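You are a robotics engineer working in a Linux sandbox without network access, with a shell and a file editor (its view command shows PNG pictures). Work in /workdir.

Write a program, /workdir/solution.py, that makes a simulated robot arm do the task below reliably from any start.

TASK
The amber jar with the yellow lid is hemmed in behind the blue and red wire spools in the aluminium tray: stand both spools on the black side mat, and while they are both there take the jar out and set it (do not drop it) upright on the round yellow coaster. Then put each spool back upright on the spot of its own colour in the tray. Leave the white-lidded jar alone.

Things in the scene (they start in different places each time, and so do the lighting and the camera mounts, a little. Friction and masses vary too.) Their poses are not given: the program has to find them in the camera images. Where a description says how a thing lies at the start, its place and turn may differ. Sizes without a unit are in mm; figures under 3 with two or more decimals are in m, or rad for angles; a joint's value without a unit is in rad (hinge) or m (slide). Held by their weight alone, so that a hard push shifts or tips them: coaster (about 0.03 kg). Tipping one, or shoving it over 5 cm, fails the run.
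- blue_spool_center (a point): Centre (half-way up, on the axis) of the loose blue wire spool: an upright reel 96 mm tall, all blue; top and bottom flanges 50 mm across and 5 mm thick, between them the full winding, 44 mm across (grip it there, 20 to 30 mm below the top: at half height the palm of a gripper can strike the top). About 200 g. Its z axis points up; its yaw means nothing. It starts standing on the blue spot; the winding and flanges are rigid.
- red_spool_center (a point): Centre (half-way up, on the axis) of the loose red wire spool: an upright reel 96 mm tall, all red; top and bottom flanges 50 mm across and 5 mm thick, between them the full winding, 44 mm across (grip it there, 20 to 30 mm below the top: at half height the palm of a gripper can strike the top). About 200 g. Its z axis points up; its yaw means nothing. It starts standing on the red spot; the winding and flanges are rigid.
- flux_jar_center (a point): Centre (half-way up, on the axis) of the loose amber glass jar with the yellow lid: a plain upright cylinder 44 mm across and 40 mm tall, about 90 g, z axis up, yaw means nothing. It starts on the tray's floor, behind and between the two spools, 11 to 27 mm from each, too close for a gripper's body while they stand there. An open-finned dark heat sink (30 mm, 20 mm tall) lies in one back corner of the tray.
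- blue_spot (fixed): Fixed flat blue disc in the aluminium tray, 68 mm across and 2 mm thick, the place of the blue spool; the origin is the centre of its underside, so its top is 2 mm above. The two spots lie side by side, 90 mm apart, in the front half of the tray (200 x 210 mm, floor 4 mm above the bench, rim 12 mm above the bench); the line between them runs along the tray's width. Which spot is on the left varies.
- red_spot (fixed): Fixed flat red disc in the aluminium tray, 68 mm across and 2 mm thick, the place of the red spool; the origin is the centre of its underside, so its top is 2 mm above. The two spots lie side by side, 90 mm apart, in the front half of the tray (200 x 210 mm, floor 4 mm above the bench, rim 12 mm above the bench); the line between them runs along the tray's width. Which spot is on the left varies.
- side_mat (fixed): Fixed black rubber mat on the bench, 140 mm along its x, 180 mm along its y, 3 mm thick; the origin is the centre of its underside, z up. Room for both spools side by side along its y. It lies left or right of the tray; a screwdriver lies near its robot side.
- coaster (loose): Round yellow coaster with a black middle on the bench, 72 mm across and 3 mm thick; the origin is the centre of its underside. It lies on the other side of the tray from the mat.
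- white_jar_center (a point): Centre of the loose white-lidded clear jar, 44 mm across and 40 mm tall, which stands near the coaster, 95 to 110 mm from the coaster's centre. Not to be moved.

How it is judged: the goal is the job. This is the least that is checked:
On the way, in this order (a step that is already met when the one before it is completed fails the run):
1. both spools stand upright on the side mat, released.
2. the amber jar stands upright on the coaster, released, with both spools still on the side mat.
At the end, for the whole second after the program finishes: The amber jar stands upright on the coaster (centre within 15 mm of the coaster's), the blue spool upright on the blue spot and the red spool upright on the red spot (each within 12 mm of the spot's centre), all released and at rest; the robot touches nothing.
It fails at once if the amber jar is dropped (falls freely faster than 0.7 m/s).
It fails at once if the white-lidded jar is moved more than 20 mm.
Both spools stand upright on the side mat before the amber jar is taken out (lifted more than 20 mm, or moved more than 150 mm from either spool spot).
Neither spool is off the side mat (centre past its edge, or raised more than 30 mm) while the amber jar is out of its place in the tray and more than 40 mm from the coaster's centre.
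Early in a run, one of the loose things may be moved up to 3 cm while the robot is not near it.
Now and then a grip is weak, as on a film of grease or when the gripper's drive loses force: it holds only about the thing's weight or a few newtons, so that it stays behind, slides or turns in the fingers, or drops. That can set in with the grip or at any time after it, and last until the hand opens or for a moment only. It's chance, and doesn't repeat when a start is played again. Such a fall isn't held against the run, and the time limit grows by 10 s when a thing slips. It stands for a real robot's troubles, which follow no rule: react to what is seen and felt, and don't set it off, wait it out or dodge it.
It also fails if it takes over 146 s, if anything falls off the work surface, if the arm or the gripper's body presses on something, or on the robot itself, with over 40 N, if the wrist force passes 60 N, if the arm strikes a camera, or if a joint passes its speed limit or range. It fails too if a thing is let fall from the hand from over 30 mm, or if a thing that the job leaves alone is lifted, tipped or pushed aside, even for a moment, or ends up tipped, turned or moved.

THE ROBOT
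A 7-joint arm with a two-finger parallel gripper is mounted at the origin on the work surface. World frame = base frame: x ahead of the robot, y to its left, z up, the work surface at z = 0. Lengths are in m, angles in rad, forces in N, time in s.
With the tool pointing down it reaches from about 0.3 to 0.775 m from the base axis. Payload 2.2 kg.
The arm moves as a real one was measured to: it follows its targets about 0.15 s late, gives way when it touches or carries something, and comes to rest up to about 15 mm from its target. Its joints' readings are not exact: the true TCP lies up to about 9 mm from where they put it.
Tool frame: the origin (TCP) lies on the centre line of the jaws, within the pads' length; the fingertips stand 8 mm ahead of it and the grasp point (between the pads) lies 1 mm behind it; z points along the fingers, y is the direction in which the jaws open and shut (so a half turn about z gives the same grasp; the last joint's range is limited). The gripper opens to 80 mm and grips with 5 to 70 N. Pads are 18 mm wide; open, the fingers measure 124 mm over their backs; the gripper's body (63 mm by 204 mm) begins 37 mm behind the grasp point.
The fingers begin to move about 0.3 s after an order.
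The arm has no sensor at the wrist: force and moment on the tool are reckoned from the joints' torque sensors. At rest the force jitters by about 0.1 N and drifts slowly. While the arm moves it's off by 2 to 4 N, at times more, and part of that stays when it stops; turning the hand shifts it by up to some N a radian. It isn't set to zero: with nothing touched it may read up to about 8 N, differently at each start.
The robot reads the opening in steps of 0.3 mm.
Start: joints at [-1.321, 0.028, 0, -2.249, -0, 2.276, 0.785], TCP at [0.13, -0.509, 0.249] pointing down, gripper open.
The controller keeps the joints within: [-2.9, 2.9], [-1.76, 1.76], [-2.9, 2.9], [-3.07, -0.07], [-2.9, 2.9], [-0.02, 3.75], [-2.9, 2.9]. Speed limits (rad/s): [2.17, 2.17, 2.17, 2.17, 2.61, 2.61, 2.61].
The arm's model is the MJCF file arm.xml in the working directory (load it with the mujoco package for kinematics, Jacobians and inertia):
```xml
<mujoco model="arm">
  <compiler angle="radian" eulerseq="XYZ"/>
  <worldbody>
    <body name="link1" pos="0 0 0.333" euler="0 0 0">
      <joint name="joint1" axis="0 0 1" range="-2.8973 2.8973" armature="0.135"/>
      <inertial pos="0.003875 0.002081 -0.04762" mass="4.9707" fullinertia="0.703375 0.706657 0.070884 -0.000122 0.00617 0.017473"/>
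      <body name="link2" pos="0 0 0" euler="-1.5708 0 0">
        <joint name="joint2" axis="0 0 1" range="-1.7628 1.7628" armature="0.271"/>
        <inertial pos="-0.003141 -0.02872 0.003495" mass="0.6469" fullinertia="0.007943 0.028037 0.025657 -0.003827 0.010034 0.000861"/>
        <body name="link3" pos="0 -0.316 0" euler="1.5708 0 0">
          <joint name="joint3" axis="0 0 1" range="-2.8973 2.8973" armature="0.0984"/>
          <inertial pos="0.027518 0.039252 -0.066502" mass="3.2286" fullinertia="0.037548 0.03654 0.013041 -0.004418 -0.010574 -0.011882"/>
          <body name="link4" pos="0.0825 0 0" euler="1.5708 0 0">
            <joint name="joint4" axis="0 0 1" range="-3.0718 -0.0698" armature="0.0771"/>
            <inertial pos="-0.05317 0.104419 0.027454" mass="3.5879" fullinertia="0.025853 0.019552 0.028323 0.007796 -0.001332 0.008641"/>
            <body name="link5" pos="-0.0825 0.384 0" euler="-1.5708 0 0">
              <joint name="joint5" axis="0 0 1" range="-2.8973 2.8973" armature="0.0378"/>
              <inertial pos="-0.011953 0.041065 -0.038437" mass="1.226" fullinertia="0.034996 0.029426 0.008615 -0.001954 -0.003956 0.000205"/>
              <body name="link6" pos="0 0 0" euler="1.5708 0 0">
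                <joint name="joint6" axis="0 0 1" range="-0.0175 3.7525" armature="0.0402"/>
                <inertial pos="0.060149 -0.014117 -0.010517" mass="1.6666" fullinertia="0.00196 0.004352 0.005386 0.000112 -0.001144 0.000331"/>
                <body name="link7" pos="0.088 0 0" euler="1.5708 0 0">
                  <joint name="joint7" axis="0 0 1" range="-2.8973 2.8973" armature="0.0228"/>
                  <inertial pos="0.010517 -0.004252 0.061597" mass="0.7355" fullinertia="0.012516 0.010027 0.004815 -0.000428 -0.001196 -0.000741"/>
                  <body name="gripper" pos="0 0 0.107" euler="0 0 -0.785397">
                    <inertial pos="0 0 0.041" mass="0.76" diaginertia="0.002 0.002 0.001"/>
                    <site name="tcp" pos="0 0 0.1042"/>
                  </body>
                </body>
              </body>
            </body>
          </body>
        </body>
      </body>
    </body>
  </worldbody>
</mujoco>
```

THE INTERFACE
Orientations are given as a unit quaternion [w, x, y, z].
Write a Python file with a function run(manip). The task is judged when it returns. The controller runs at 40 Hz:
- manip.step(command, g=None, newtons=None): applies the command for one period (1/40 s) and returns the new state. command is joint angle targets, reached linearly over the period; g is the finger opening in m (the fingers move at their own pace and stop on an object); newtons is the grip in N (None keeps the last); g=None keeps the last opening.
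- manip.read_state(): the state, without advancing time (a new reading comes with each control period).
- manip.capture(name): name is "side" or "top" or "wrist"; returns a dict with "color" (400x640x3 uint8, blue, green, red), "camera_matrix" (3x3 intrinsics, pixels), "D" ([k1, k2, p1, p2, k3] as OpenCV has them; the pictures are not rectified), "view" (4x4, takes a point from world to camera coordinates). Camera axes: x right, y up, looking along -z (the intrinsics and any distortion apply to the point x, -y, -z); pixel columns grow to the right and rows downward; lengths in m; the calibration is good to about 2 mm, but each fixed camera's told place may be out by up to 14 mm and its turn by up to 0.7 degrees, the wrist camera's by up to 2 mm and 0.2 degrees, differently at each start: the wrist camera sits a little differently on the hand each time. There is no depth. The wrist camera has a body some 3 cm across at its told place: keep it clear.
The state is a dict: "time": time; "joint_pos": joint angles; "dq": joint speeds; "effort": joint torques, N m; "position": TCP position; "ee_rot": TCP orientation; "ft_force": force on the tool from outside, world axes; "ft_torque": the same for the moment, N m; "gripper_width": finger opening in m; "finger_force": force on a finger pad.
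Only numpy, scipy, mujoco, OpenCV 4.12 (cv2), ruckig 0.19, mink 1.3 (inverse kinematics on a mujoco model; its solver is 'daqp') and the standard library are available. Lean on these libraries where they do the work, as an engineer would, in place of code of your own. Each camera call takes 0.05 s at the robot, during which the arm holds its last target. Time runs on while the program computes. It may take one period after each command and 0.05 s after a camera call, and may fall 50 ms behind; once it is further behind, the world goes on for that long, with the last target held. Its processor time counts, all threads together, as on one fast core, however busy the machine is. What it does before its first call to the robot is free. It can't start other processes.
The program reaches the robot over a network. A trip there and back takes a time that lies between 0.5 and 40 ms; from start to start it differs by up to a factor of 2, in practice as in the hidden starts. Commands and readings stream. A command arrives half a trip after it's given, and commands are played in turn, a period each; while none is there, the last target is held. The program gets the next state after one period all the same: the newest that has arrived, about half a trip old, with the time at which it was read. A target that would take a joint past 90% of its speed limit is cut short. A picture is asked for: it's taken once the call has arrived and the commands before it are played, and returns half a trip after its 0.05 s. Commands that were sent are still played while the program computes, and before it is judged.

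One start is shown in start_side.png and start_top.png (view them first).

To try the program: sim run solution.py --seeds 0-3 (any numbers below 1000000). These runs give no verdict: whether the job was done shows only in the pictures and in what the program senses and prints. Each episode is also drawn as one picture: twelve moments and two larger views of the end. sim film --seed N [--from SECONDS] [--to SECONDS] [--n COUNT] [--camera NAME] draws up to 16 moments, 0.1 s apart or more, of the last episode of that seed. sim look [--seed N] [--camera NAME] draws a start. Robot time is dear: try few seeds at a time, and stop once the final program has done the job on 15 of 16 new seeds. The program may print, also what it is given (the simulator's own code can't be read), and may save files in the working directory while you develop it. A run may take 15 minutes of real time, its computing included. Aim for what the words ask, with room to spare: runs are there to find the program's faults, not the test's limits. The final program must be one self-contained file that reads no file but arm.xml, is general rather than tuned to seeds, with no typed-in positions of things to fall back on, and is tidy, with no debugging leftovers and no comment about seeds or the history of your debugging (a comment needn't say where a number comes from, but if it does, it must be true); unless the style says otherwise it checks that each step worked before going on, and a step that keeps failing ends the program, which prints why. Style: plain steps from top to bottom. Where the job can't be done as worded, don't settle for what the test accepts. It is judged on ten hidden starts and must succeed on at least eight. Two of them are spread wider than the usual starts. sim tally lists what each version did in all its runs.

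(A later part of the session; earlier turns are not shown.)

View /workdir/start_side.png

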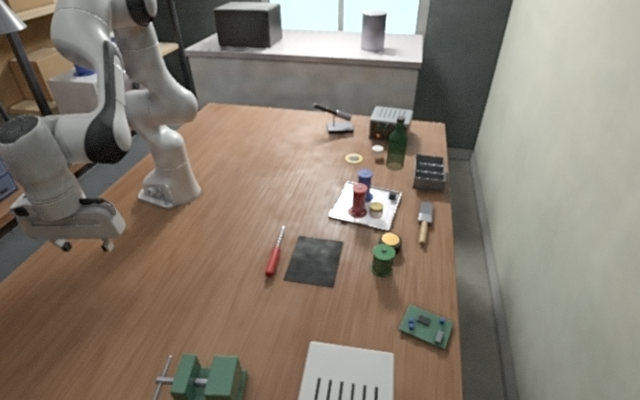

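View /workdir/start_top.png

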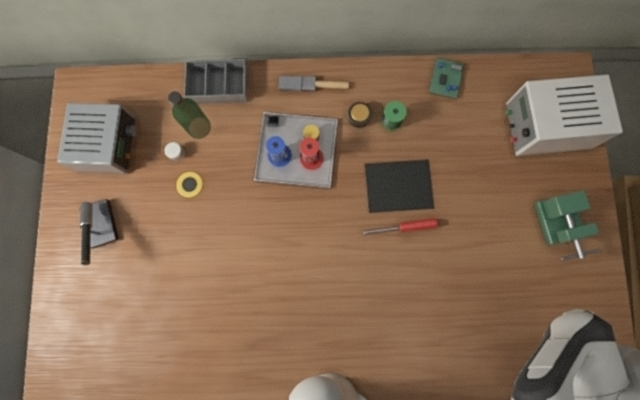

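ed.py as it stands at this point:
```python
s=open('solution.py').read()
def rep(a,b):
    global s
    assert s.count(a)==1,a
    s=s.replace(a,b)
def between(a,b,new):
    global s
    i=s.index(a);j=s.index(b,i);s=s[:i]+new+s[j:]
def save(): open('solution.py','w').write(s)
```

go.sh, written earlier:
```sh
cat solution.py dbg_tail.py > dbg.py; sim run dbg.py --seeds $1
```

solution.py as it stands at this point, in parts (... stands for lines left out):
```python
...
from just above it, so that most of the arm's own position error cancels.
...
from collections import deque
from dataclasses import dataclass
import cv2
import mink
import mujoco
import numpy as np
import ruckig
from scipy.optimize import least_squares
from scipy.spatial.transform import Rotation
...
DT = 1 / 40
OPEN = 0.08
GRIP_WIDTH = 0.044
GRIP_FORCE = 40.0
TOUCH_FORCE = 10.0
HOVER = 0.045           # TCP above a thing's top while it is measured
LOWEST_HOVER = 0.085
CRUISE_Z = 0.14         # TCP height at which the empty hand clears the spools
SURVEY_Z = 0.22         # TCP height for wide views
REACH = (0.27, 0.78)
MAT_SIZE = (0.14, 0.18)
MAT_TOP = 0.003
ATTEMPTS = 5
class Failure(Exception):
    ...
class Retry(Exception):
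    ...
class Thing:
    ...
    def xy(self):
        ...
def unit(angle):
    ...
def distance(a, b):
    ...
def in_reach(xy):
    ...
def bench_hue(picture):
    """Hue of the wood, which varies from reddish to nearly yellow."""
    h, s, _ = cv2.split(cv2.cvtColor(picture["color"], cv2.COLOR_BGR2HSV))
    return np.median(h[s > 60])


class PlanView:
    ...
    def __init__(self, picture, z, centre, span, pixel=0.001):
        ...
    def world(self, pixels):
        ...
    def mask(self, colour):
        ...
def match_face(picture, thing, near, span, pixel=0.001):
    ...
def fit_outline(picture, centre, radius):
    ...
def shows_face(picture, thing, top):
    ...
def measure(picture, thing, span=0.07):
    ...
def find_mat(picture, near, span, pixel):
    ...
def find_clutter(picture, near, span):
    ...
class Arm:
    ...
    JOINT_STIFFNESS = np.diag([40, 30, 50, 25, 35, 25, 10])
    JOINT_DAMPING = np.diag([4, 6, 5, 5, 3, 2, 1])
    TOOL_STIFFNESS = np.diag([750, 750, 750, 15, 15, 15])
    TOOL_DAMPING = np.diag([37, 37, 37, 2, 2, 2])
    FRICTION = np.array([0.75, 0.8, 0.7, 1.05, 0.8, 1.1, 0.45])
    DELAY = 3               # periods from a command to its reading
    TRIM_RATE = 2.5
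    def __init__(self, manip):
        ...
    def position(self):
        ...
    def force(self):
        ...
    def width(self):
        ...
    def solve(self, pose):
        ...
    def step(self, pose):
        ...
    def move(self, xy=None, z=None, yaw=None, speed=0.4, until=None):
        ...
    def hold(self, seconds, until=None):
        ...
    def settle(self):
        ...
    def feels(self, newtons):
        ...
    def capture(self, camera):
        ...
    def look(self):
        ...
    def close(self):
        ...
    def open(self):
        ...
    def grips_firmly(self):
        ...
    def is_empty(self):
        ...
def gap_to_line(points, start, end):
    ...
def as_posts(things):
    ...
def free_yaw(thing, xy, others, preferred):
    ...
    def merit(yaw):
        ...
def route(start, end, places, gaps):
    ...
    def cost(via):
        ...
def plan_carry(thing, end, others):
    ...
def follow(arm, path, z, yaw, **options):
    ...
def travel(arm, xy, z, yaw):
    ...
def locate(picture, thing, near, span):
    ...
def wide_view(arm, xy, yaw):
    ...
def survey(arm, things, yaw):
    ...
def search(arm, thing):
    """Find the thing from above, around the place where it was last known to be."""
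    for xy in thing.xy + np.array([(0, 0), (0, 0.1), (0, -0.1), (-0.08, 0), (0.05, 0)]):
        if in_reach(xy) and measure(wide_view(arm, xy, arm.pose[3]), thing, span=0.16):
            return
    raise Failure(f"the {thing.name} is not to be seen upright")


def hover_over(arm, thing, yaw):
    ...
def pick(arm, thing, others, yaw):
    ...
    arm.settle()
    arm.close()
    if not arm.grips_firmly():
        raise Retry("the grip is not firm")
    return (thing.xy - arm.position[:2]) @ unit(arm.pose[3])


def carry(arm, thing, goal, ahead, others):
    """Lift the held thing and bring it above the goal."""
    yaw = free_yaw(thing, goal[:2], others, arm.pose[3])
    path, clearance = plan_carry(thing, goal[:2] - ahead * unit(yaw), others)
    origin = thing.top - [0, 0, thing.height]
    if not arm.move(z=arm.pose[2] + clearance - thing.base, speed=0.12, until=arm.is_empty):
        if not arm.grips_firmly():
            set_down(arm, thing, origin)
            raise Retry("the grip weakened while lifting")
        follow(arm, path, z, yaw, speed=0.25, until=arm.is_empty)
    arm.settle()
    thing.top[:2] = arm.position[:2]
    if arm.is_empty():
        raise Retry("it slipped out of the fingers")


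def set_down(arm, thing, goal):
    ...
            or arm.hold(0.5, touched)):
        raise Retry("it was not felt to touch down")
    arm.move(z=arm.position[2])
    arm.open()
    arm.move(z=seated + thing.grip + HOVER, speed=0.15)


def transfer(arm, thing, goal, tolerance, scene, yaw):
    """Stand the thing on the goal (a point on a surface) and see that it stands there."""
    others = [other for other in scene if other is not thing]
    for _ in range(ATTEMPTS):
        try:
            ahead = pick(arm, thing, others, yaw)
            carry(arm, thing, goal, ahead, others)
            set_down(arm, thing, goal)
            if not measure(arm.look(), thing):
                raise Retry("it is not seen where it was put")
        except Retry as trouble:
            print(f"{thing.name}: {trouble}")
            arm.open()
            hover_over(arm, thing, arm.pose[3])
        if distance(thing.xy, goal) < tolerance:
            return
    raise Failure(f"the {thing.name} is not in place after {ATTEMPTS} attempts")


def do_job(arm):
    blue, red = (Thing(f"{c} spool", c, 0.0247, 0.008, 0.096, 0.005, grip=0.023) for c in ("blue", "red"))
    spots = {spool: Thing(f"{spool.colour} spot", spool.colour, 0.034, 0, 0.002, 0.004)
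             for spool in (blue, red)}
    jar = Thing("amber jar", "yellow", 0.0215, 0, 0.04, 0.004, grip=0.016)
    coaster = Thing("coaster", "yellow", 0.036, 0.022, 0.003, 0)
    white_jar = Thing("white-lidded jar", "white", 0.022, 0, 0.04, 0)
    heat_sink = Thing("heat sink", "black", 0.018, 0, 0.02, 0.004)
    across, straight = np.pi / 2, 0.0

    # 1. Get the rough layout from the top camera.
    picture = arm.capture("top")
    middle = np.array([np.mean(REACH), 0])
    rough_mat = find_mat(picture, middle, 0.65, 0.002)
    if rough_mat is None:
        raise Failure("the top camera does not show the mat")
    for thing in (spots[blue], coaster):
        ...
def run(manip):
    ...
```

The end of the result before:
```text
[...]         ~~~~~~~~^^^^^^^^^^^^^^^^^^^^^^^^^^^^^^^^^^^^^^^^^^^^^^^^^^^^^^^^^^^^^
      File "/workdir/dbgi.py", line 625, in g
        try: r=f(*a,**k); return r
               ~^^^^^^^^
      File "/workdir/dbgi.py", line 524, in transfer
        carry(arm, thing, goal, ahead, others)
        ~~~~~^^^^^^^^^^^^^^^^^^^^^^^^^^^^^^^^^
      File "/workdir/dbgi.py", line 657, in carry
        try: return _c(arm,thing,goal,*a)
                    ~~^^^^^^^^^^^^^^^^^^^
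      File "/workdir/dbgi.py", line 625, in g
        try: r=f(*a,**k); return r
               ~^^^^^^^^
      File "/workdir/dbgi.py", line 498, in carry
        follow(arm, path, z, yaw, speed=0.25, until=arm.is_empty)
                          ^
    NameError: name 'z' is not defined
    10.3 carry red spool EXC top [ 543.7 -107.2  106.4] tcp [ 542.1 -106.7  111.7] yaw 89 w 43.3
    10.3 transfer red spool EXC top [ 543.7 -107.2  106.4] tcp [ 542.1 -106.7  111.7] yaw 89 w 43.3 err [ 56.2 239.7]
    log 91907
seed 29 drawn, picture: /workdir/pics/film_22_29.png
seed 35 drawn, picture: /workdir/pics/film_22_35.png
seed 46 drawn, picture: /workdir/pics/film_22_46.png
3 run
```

```bash
cd /workdir; python - <<'E'
from ed import *
rep("    if not arm.move(z=arm.pose[2] + clearance - thing.base, speed","    z = arm.pose[2] + clearance - thing.base\n    if not arm.move(z=z, speed")
rep("which varies from reddish to nearly yellow","which varies and lies just below yellow")
save()
E
sh go.sh 42 | tee o.txt; grep -q Done o.txt && { cat solution.py dbg_tail.py inj.py > dbgi.py; sim run dbgi.py --seeds 27,35,37; }
```

```text
seed 42: ran (82.06 s, 0.16 s of it while the program computed)
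  peaks (forces smoothed over 0.04 s; joint_speed as a share of its limit): {'wrist_N': 12.22, 'joint_speed': 0.64}
  printed:
    16.7 transfer blue spool None top [391.1 309.2 103.8] tcp [390.  309.2 142.8] yaw 93 w 79.9 err [1.3 0.3]
    30.3 transfer red spool None top [400.  216.9 103.5] tcp [398.9 216.4 143.2] yaw 94 w 79.9 err [ 0.4 -0.5]
    53.7 transfer amber jar None top [ 465.3 -421.8   46.7] tcp [ 465.1 -420.3   93.7] yaw 38 w 79.9 err [ 0.5 -1.3]
    67.8 transfer red spool None top [ 518.  -169.7  106.4] tcp [ 516.9 -168.8  150.4] yaw 87 w 79.9 err [-0.2 -1. ]
    79.7 transfer blue spool None top [511.4 -79.  106. ] tcp [511.9 -76.8 151.6] yaw 86 w 79.9 err [-0.4 -1.6]
    Done.
    log 96531
seed 42 drawn, picture: /workdir/pics/film_23_42.png
1 run
seed 27: ran (33.46 s, 0.13 s of it while the program computed)
  peaks (forces smoothed over 0.04 s; joint_speed as a share of its limit): {'wrist_N': 9.86, 'joint_speed': 0.48}
  printed:
    14.6 transfer blue spool None top [ 519.1 -338.6  103.6] tcp [ 518.1 -340.1  142.6] yaw 92 w 79.9 err [0.9 1.5]
    inject red spool [22.3167] 0.5353265491600298
    23.6 carry red spool EXC top [ 520.4 -247.3  106.1] tcp [ 520.4 -247.3  112.6] yaw 90 w 4.8
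    red spool: it slipped out of the fingers
    25.9 measure red spool False top [ 520.4 -247.3  106.1] tcp [ 520.4 -248.1  146.1] yaw 90 w 79.9
    27.0 measure red spool False top [ 520.4 -247.3  106.1] tcp [ 519.4 -247.7  220.4] yaw 90 w 79.9
    28.1 measure red spool False top [ 520.4 -247.3  106.1] tcp [ 520.  -146.8  220.3] yaw 90 w 79.9
    29.6 measure red spool False top [ 520.4 -247.3  106.1] tcp [ 520.7 -348.3  220.7] yaw 90 w 79.9
    30.7 measure red spool False top [ 520.4 -247.3  106.1] tcp [ 438.1 -246.3  220.1] yaw 90 w 79.9
    32.0 measure red spool False top [ 520.4 -247.3  106.1] tcp [ 572. -248.  221.] yaw 90 w 79.9
    32.0 search red spool EXC top [ 520.4 -247.3  106.1] tcp [ 572. -248.  221.] yaw 90 w 79.9
    32.0 transfer red spool EXC top [ 520.4 -247.3  106.1] tcp [ 572. -248.  221.] yaw 90 w 79.9 err [-0.1  0.8]
    Stopped: the red spool is not to be seen upright.
    log 36316
seed 35: ran (22.79 s, 0.07 s of it while the program computed)
  peaks (forces smoothed over 0.04 s; joint_speed as a share of its limit): {'wrist_N': 2.98, 'joint_speed': 0.58}
  printed:
    inject red spool [11.075] 0.5023828240808326
    12.9 carry red spool EXC top [581.5 365.7 104.4] tcp [581.5 365.7 109.8] yaw 92 w 0.3
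    red spool: it slipped out of the fingers
    15.2 measure red spool False top [581.5 365.7 104.4] tcp [581.4 365.8 146.4] yaw 92 w 79.9
    16.3 measure red spool False top [581.5 365.7 104.4] tcp [581.3 365.8 220.9] yaw 92 w 79.9
    17.5 measure red spool False top [581.5 365.7 104.4] tcp [583.  466.5 219.7] yaw 92 w 79.9
    18.9 measure red spool False top [581.5 365.7 104.4] tcp [578.1 263.8 220.4] yaw 92 w 79.9
    20.1 measure red spool False top [581.5 365.7 104.4] tcp [502.4 366.5 220.2] yaw 92 w 79.9
    21.3 measure red spool False top [581.5 365.7 104.4] tcp [633.9 367.2 220.4] yaw 92 w 79.9
    21.3 search red spool EXC top [581.5 365.7 104.4] tcp [633.9 367.2 220.4] yaw 92 w 79.9
    21.3 transfer red spool EXC top [581.5 365.7 104.4] tcp [633.9 367.2 220.4] yaw 92 w 79.9 err [1.7 0.7]
    Stopped: the red spool is not to be seen upright.
    odd grip 20 [(12.43, 0.7, 0.0), (12.47, 0.3, 0.0), (12.53, 0.3, 0.0), (12.57, 0.3, 0.0), (12.62, 0.3, 0.0), (12.68, 0.3, 0.0), (12.72, 0.3, 0.0), (12.78, 0.3, 0.0), (12.82, 0.3, 0.0), (12.88, 0.3, 0.0)]
    log 22846
seed 37: ran (67.61 s, 0.13 s of it while the program computed)
  peaks (forces smoothed over 0.04 s; joint_speed as a share of its limit): {'wrist_N': 7.1, 'joint_speed': 0.61}
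  printed:
    16.3 transfer blue spool None top [425.2 278.9 102.2] tcp [423.9 279.6 143.1] yaw 88 w 79.9 err [ 1.5 -0.8]
    inject red spool [24.3833] 0.5523715415594312
    25.9 carry red spool EXC top [418.6 188.1 105.3] tcp [418.6 188.1 112.4] yaw 89 w 0.3
    red spool: it slipped out of the fingers
    37.9 transfer red spool None top [420.3 188.1 102. ] tcp [419.4 187.6 142.9] yaw 94 w 79.9 err [0.8 0.3]
    inject amber jar [55.7833] 0.05474177154135571
    57.1 carry amber jar EXC top [ 543.  -142.9   46.7] tcp [ 543.  -142.9   60. ] yaw 32 w 1.7
    amber jar: it slipped out of the fingers
    59.2 measure amber jar False top [ 543.  -142.9   46.7] tcp [ 541.7 -142.8   91. ] yaw 32 w 79.9
    61.1 measure amber jar False top [ 543.  -142.9   46.7] tcp [ 541.8 -142.6  220.9] yaw 32 w 79.9
    62.2 measure amber jar False top [ 543.  -142.9   46.7] tcp [543.3 -42.2 220.3] yaw 32 w 79.9
    63.6 measure amber jar False top [ 543.  -142.9   46.7] tcp [ 542.8 -243.7  220.8] yaw 32 w 79.9
    64.8 measure amber jar False top [ 543.  -142.9   46.7] tcp [ 461.6 -142.5  219.9] yaw 32 w 79.9
    66.1 measure amber jar False top [ 543.  -142.9   46.7] tcp [ 594.7 -143.3  221.1] yaw 32 w 79.9
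    66.1 search amber jar EXC top [ 543.  -142.9   46.7] tcp [ 594.7 -143.3  221.1] yaw 32 w 79.9
    66.1 transfer amber jar EXC top [ 543.  -142.9   46.7] tcp [ 594.7 -143.3  221.1] yaw 32 w 79.9 err [  0.6 285.2]
    Stopped: the amber jar is not to be seen upright.
    odd grip 6 [(25.73, 0.7, 0.0), (25.76, 0.3, 0.0), (25.78, 0.3, 0.0), (25.81, 0.3, 0.0), (25.83, 0.3, 0.0), (25.86, 0.3, 0.0)]
    log 27331
seed 27 drawn, picture: /workdir/pics/film_26_27.png
seed 35 drawn, picture: /workdir/pics/film_26_35.png
seed 37 drawn, picture: /workdir/pics/film_26_37.png
3 run
```

```bash
cd /workdir; python - <<'E'
import pickle,cv2,numpy as np
R=[]
for k,ts in ((36316,(25.9,27,28.1,999)),(22846,(15.2,16.3,18.9,999)),(27331,(59.2,61.1,62.2,999))):
    L,P,E=pickle.load(open(f'd/r{k}.pkl','rb'))
    R.append(np.vstack([min(P[::-1],key=lambda p:abs(p[0]-t))[2]['color'] for t in ts]))
cv2.imwrite('m.png',np.hstack(R))
E
```

View /workdir/m.png

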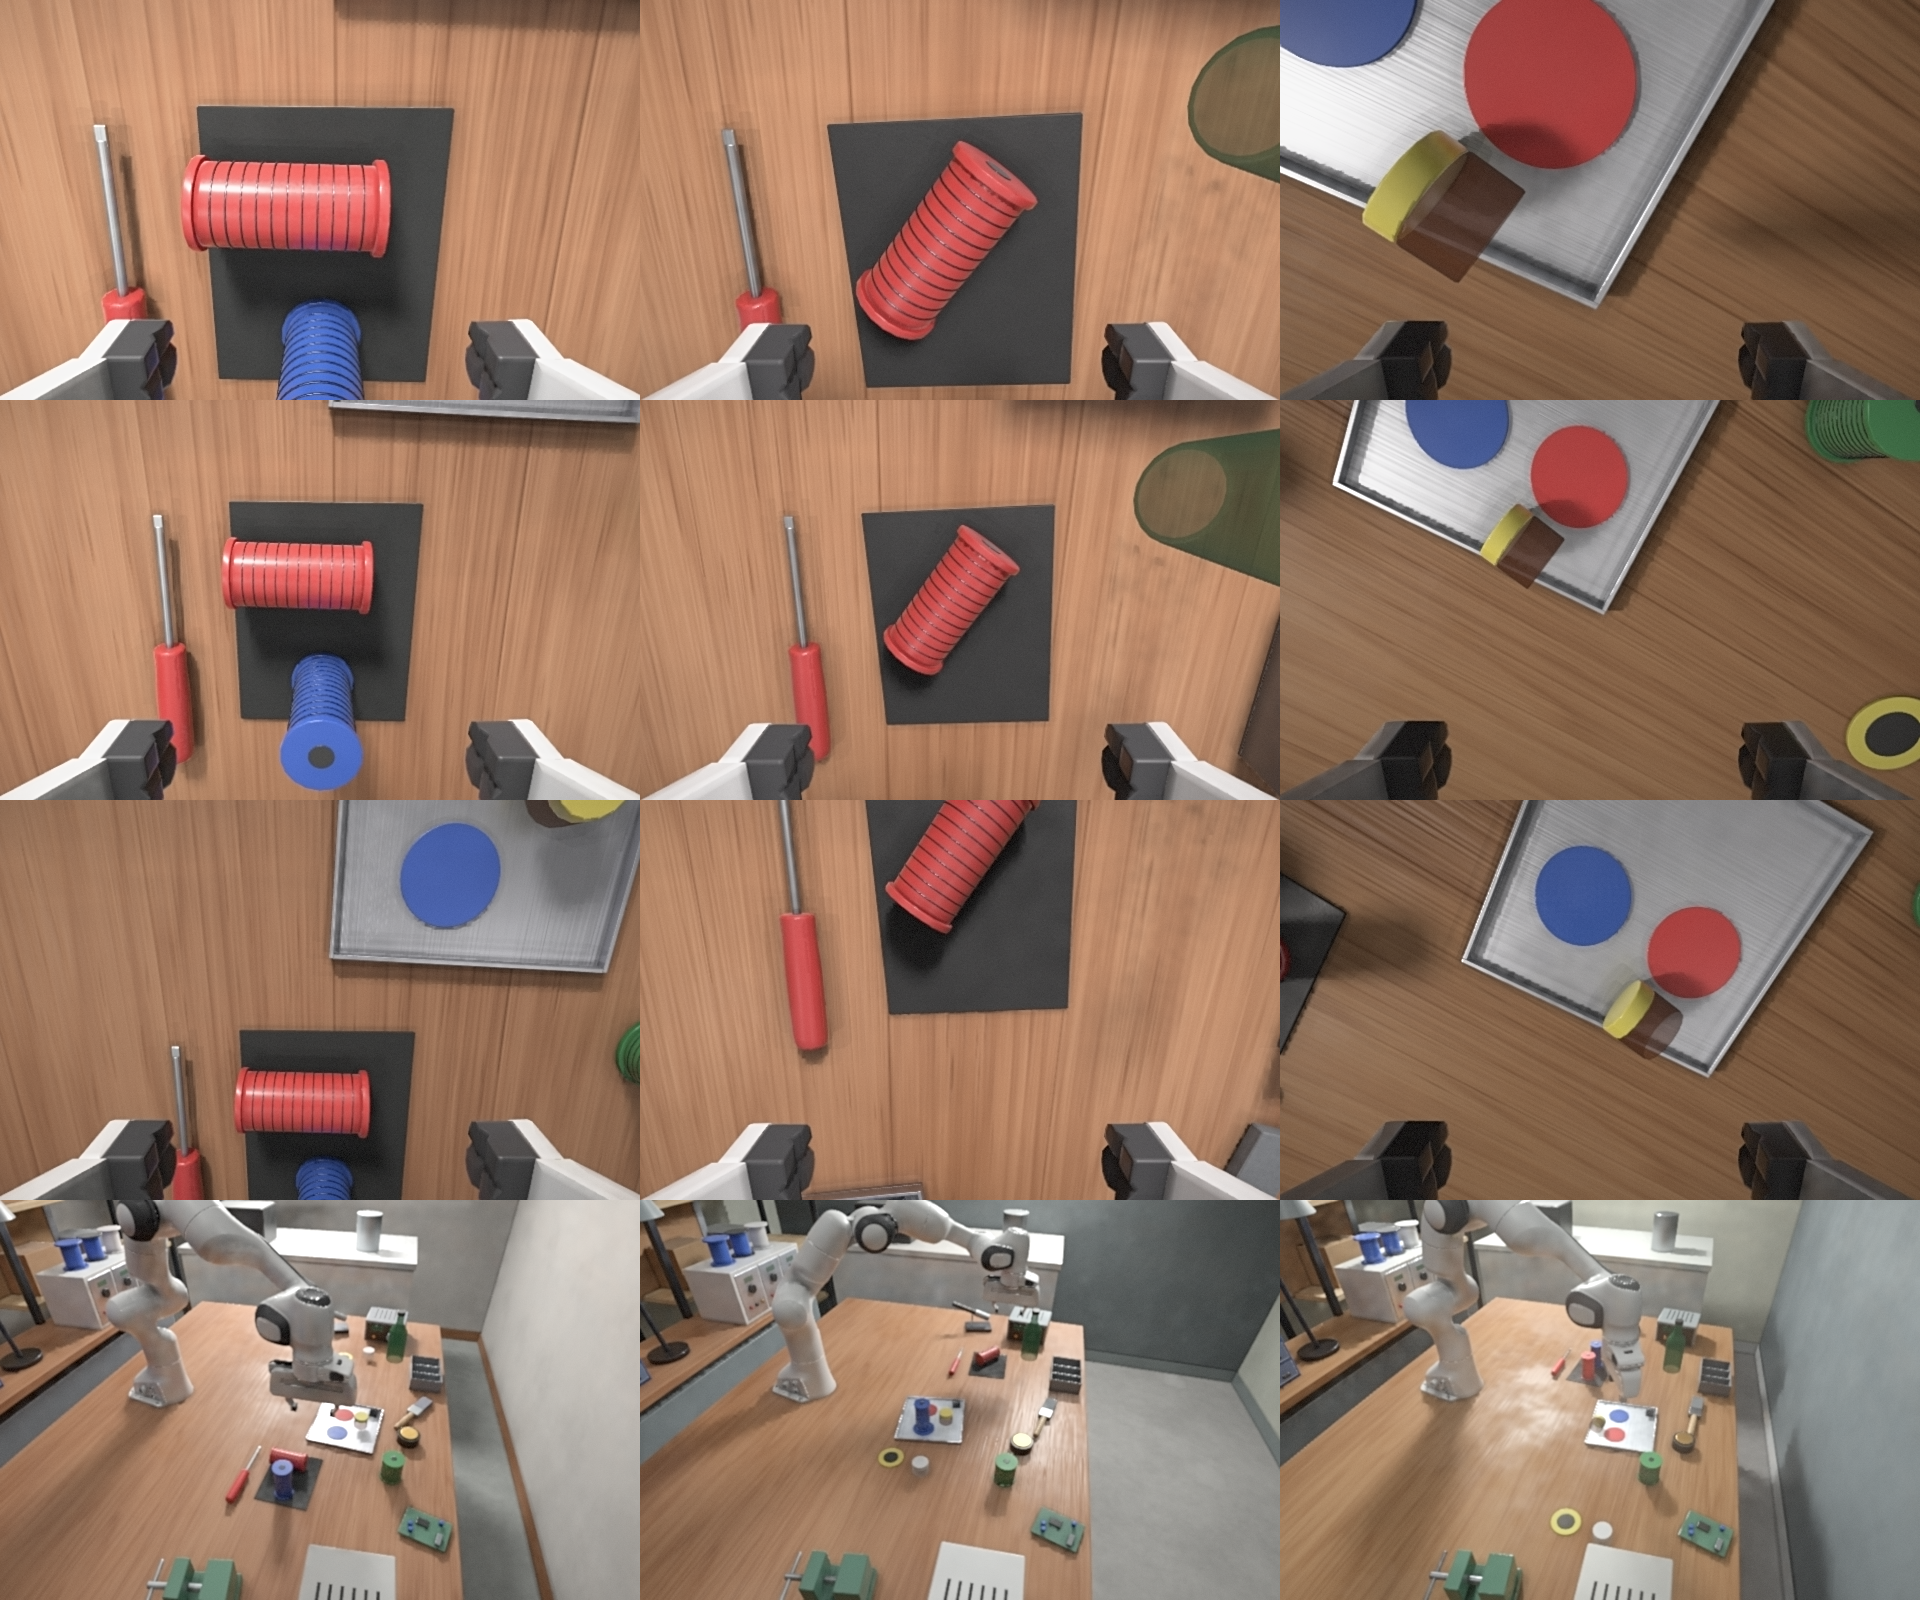

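```bash
cd /workdir; python - <<'E'
from ed import *
between("def carry(","def transfer(",'''def check_held(arm, thing):
    """Note where the hand has taken the thing, and that it is still there."""
    thing.top[:2] = arm.position[:2]
    if arm.is_empty():
        raise Retry("it slipped out of the fingers")


def carry(arm, thing, goal, ahead, others):
    """Lift the held thing and bring it above the goal."""
    origin = thing.top - [0, 0, thing.height]
    yaw = free_yaw(thing, goal[:2], others, arm.pose[3])
    path, clearance = plan_carry(thing, goal[:2] - ahead * unit(yaw), others)
    arm.move(z=arm.pose[2] + clearance - thing.base, speed=0.12, until=arm.is_empty)
    arm.settle()
    check_held(arm, thing)
    if not arm.grips_firmly():
        set_down(arm, thing, origin)
        raise Retry("the grip weakened while lifting")
    follow(arm, path, arm.pose[2], yaw, speed=0.25, until=arm.is_empty)
    arm.settle()
    check_held(arm, thing)


def set_down(arm, thing, goal):
    """Lower the held thing until it is felt to stand, and let go."""
    seated = goal[2] + thing.height - thing.grip
    touched = arm.feels(TOUCH_FORCE)

    def ended():
        return touched() or arm.is_empty()

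    if not (arm.move(z=min(arm.pose[2], seated + 0.022), speed=0.05, until=ended)
            or arm.move(z=seated - 0.012, speed=0.018, until=ended)
            or arm.hold(0.5, ended)):
        raise Retry("it was not felt to touch down")
    check_held(arm, thing)
    arm.move(z=arm.position[2])  # stop pressing
    arm.open()
    arm.move(z=seated + thing.grip + HOVER, speed=0.15)


''')
rep('''    for xy in thing.xy + np.array([(0, 0), (0, 0.1), (0, -0.1), (-0.08, 0), (0.05, 0)]):
        if in_reach(xy) and measure(''','''    around = [xy for xy in thing.xy + np.array([(0, 0.1), (0, -0.1), (-0.08, 0), (0.05, 0)])
              if in_reach(xy) and all(distance(xy, post.xy) > 0.12 for post in arm.clutter)]
    for xy in (thing.xy, *around):
        if measure(''')
rep('''< tolerance:
''','''< tolerance:
            print(f"{thing.name}: stands {1000 * distance(thing.xy, goal):.1f} mm from its place")
''')
rep("    # 1. Get the rough layout from the top camera.","    # 1. Get the rough layout from the top camera; each spool starts on its spot.")
rep("across, straight = np.pi / 2, 0.0","across, straight = np.pi / 2, 0.0  # yaws: jaws along x, jaws along y")
save()
E
sed -n '375,700p' solution.py; sim run solution.py --seeds 100
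```

```text
                 (-0.08 * jaws, 0.08 * jaws, 0.035, 0.038),
                 (0.03 * ahead, 0.07 * ahead, 0.022, 0.062)]
        room = 0.025
        for start, end, radius, underside in parts:
            gaps = gap_to_line(places - xy, start, end) - radius - radii
            room = gaps[above_tcp > underside - 0.008].min(initial=room)
        return room - 0.008 * abs(yaw - preferred)

    return max(np.arctan2(xy[1], xy[0]) + np.radians(np.arange(-90, 166, 5)), key=merit)


def route(start, end, places, gaps):
    """Waypoints to the end, bending once if that helps to keep the given gaps from the places."""
    gaps = np.min([gaps, gap_to_line(places, start, start), gap_to_line(places, end, end)], axis=0)

    def cost(via):
        kept = np.minimum(gap_to_line(places, start, via), gap_to_line(places, via, end))
        return distance(start, via) + distance(via, end) + 20 * (gaps - kept).max(initial=0)

    vias = [point + reach * unit(angle) for point in (start, (start + end) / 2, end)
            for reach in (0.05, 0.1) for angle in np.radians(np.arange(0, 360, 20))]
    via = min(filter(in_reach, vias), key=cost, default=end)
    return [via, end] if cost(via) + 0.05 < cost(end) else [end]


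def plan_carry(thing, end, others):
    """Waypoints for the held thing and the height of its underside: round things, else over."""
    places, radii, tops = as_posts(others)
    low, margin, tcp = 0.034, 0.02, thing.height - thing.grip
    # The thing, the fingers and the gripper's body: swept radius, height above the underside.
    parts = [(thing.radius, 0), (0.046, tcp - 0.008), (0.107, tcp + 0.038)]
    gaps = np.max([(radii + reach + 0.02) * (tops + margin > low + above) for reach, above in parts], axis=0)
    path = route(thing.xy, end, places, gaps)
    kept = np.min([gap_to_line(places, a, b) for a, b in zip([thing.xy, *path], path)], axis=0)
    for reach, above in parts:
        crossed = (kept < radii + reach + 0.008) & (tops < CRUISE_Z)
        low = (tops[crossed] + margin - above).max(initial=low)
    return path, low


# ---------------------------------------------------------------- steps

def follow(arm, path, z, yaw, **options):
    """Move through the waypoints, turning evenly; True if the move was broken off."""
    covered = np.cumsum(np.linalg.norm(np.diff([arm.pose[:2], *path], axis=0), axis=1) + 1e-9)
    yaws = arm.pose[3] + (yaw - arm.pose[3]) * covered / covered[-1]
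    return any(arm.move(xy, z, turn, **options) for xy, turn in zip(path, yaws))


def travel(arm, xy, z, yaw):
    """Take the empty hand to a pose: up first, and above the spools' height unless it is near."""
    near = distance(arm.pose, xy) < 0.02 and abs(arm.pose[3] - yaw) < 0.2
    safe = min(z, CRUISE_Z) if near else CRUISE_Z
    if arm.pose[2] < safe - 0.005:
        arm.move(z=safe, speed=0.2)
    places, radii, _ = as_posts(arm.clutter)
    follow(arm, route(arm.pose[:2], xy, places, radii + 0.115), max(z, safe), yaw)
    if z < safe:
        arm.move(z=z)


def locate(picture, thing, near, span):
    """Take the thing's rough place from the top camera's picture."""
    thing.top = match_face(picture, thing, near, span, 0.002)
    if thing.top is None:
        raise Failure(f"the top camera does not show the {thing.name}")


def wide_view(arm, xy, yaw):
    """A wrist picture from high above xy."""
    travel(arm, xy, SURVEY_Z, yaw)
    return arm.look()


def survey(arm, things, yaw):
    """Bring the places of neighbouring things up to date, as far as one wide view shows them."""
    picture = wide_view(arm, np.mean([thing.xy for thing in things], axis=0), yaw)
    for thing in things:
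        measure(picture, thing)


def search(arm, thing):
    """Find the thing from above, around the place where it was last known to be."""
    around = [xy for xy in thing.xy + np.array([(0, 0.1), (0, -0.1), (-0.08, 0), (0.05, 0)])
              if in_reach(xy) and all(distance(xy, post.xy) > 0.12 for post in arm.clutter)]
    for xy in (thing.xy, *around):
        if measure(wide_view(arm, xy, arm.pose[3]), thing, span=0.16):
            return
    raise Failure(f"the {thing.name} is not to be seen upright")


def hover_over(arm, thing, yaw):
    """Bring the hand above the thing and measure it from there."""
    for _ in range(ATTEMPTS):
        travel(arm, thing.xy, max(thing.base + thing.height + HOVER, LOWEST_HOVER), yaw)
        if not measure(arm.look(), thing):
            search(arm, thing)
        elif distance(arm.pose, thing.xy) < 0.015:
            return
    raise Failure(f"the {thing.name} cannot be measured from close by")


def pick(arm, thing, others, yaw):
    """Grip the thing; returns how far its axis is ahead of the TCP, along the tool's x."""
    hover_over(arm, thing, free_yaw(thing, thing.xy, others, yaw))
    arm.move(thing.xy, yaw=free_yaw(thing, thing.xy, others, arm.pose[3]))
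    arm.settle()
    if arm.move(z=thing.top[2] - thing.grip, speed=0.08, until=arm.feels(TOUCH_FORCE)):
        raise Retry("the hand met something on its way down")
    arm.settle()
    arm.close()
    if not arm.grips_firmly():
        raise Retry("the grip is not firm")
    return (thing.xy - arm.position[:2]) @ unit(arm.pose[3])


def check_held(arm, thing):
    """Note where the hand has taken the thing, and that it is still there."""
    thing.top[:2] = arm.position[:2]
    if arm.is_empty():
        raise Retry("it slipped out of the fingers")


def carry(arm, thing, goal, ahead, others):
    """Lift the held thing and bring it above the goal."""
    origin = thing.top - [0, 0, thing.height]
    yaw = free_yaw(thing, goal[:2], others, arm.pose[3])
    path, clearance = plan_carry(thing, goal[:2] - ahead * unit(yaw), others)
    arm.move(z=arm.pose[2] + clearance - thing.base, speed=0.12, until=arm.is_empty)
    arm.settle()
    check_held(arm, thing)
    if not arm.grips_firmly():
        set_down(arm, thing, origin)
        raise Retry("the grip weakened while lifting")
    follow(arm, path, arm.pose[2], yaw, speed=0.25, until=arm.is_empty)
    arm.settle()
    check_held(arm, thing)


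def set_down(arm, thing, goal):
    """Lower the held thing until it is felt to stand, and let go."""
    seated = goal[2] + thing.height - thing.grip
    touched = arm.feels(TOUCH_FORCE)

    def ended():
        return touched() or arm.is_empty()

    if not (arm.move(z=min(arm.pose[2], seated + 0.022), speed=0.05, until=ended)
            or arm.move(z=seated - 0.012, speed=0.018, until=ended)
            or arm.hold(0.5, ended)):
        raise Retry("it was not felt to touch down")
    check_held(arm, thing)
    arm.move(z=arm.position[2])  # stop pressing
    arm.open()
    arm.move(z=seated + thing.grip + HOVER, speed=0.15)


def transfer(arm, thing, goal, tolerance, scene, yaw):
    """Stand the thing on the goal (a point on a surface) and see that it stands there."""
    others = [other for other in scene if other is not thing]
    for _ in range(ATTEMPTS):
        try:
            ahead = pick(arm, thing, others, yaw)
            carry(arm, thing, goal, ahead, others)
            set_down(arm, thing, goal)
            if not measure(arm.look(), thing):
                raise Retry("it is not seen where it was put")
        except Retry as trouble:
            print(f"{thing.name}: {trouble}")
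            arm.open()
            hover_over(arm, thing, arm.pose[3])
        if distance(thing.xy, goal) < tolerance:
            print(f"{thing.name}: stands {1000 * distance(thing.xy, goal):.1f} mm from its place")
            return
    raise Failure(f"the {thing.name} is not in place after {ATTEMPTS} attempts")


def do_job(arm):
    blue, red = (Thing(f"{c} spool", c, 0.0247, 0.008, 0.096, 0.005, grip=0.023) for c in ("blue", "red"))
    spots = {spool: Thing(f"{spool.colour} spot", spool.colour, 0.034, 0, 0.002, 0.004)
             for spool in (blue, red)}
    jar = Thing("amber jar", "yellow", 0.0215, 0, 0.04, 0.004, grip=0.016)
    coaster = Thing("coaster", "yellow", 0.036, 0.022, 0.003, 0)
    white_jar = Thing("white-lidded jar", "white", 0.022, 0, 0.04, 0)
    heat_sink = Thing("heat sink", "black", 0.018, 0, 0.02, 0.004)
    across, straight = np.pi / 2, 0.0  # yaws: jaws along x, jaws along y

    # 1. Get the rough layout from the top camera; each spool starts on its spot.
    picture = arm.capture("top")
    middle = np.array([np.mean(REACH), 0])
    rough_mat = find_mat(picture, middle, 0.65, 0.002)
    if rough_mat is None:
        raise Failure("the top camera does not show the mat")
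    for thing in (spots[blue], coaster):
        locate(picture, thing, middle, 0.6)
    locate(picture, spots[red], spots[blue].xy, 0.12)
    for spool, spot in spots.items():
        spool.top = spot.top + [0, 0, spool.height]
    locate(picture, jar, (blue.xy + red.xy) / 2, 0.105)
    locate(picture, white_jar, coaster.xy, 0.13)
    heat_sink.top = match_face(picture, heat_sink, jar.xy, 0.1, 0.002)
    scene = [thing for thing in (blue, red, jar, white_jar, heat_sink) if thing.top is not None]
    arm.clutter = [post for post in find_clutter(picture, middle, 0.65)
                   if min(distance(post.xy, xy) for xy in (rough_mat[0], jar.xy, coaster.xy)) > 0.11]
    scene += arm.clutter

    # 2. Measure the mat with the wrist camera, which also shows how far the top camera is out.
    mat = find_mat(wide_view(arm, rough_mat[0], straight), rough_mat[0], 0.17, 0.001)
    if mat is None:
        raise Failure("the wrist camera does not show the mat")
    mat_centre, mat_axis = mat
    for thing in (*scene, *spots.values(), coaster):
        thing.top[:2] += mat_centre - rough_mat[0]

    # 3. Stand the spools on the mat, the nearer one at its far end, so neither passes the other.
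    first, second = sorted((blue, red), key=lambda spool: distance(spool.xy, mat_centre))
    outward = 0.046 * mat_axis * np.sign(mat_axis @ (mat_centre - first.xy))
    for spool, place in ((first, mat_centre + outward), (second, mat_centre - outward)):
        survey(arm, [first, second, jar] if spool is first else [second, jar], across)
        transfer(arm, spool, np.append(place, MAT_TOP), 0.015, scene, across)

    # 4. Measure the bare spots and the coaster.
    for spool in (first, second):
        hover_over(arm, spots[spool], across)
    survey(arm, [coaster, white_jar], straight)
    hover_over(arm, coaster, straight)

    # 5. Move the jar to the coaster, and once more if the coaster has shifted meanwhile.
    transfer(arm, jar, coaster.top, 0.008, scene, straight)
    coaster.hole = 0  # now hidden by the jar
    hover_over(arm, coaster, arm.pose[3])
    if distance(jar.xy, coaster.xy) > 0.01:
        transfer(arm, jar, coaster.top, 0.008, scene, straight)

    # 6. Put the spools back in the reverse order and draw the hand away.
    for spool in (second, first):
        transfer(arm, spool, spots[spool].top, 0.007, scene, across)
    arm.move(z=SURVEY_Z)


def run(manip):
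    try:
        do_job(Arm(manip))
        print("Done.")
    except Failure as failure:
        print(f"Stopped: {failure}.")
seed 100: ran (78.64 s, 0.08 s of it while the program computed)
  peaks (forces smoothed over 0.04 s; joint_speed as a share of its limit): {'wrist_N': 7.47, 'joint_speed': 0.64}
  printed:
    blue spool: stands 1.8 mm from its place
    red spool: stands 1.9 mm from its place
    amber jar: stands 2.3 mm from its place
    red spool: stands 0.8 mm from its place
    blue spool: stands 1.2 mm from its place
    Done.
seed 100 drawn, picture: /workdir/pics/film_27_100.png
1 run
```

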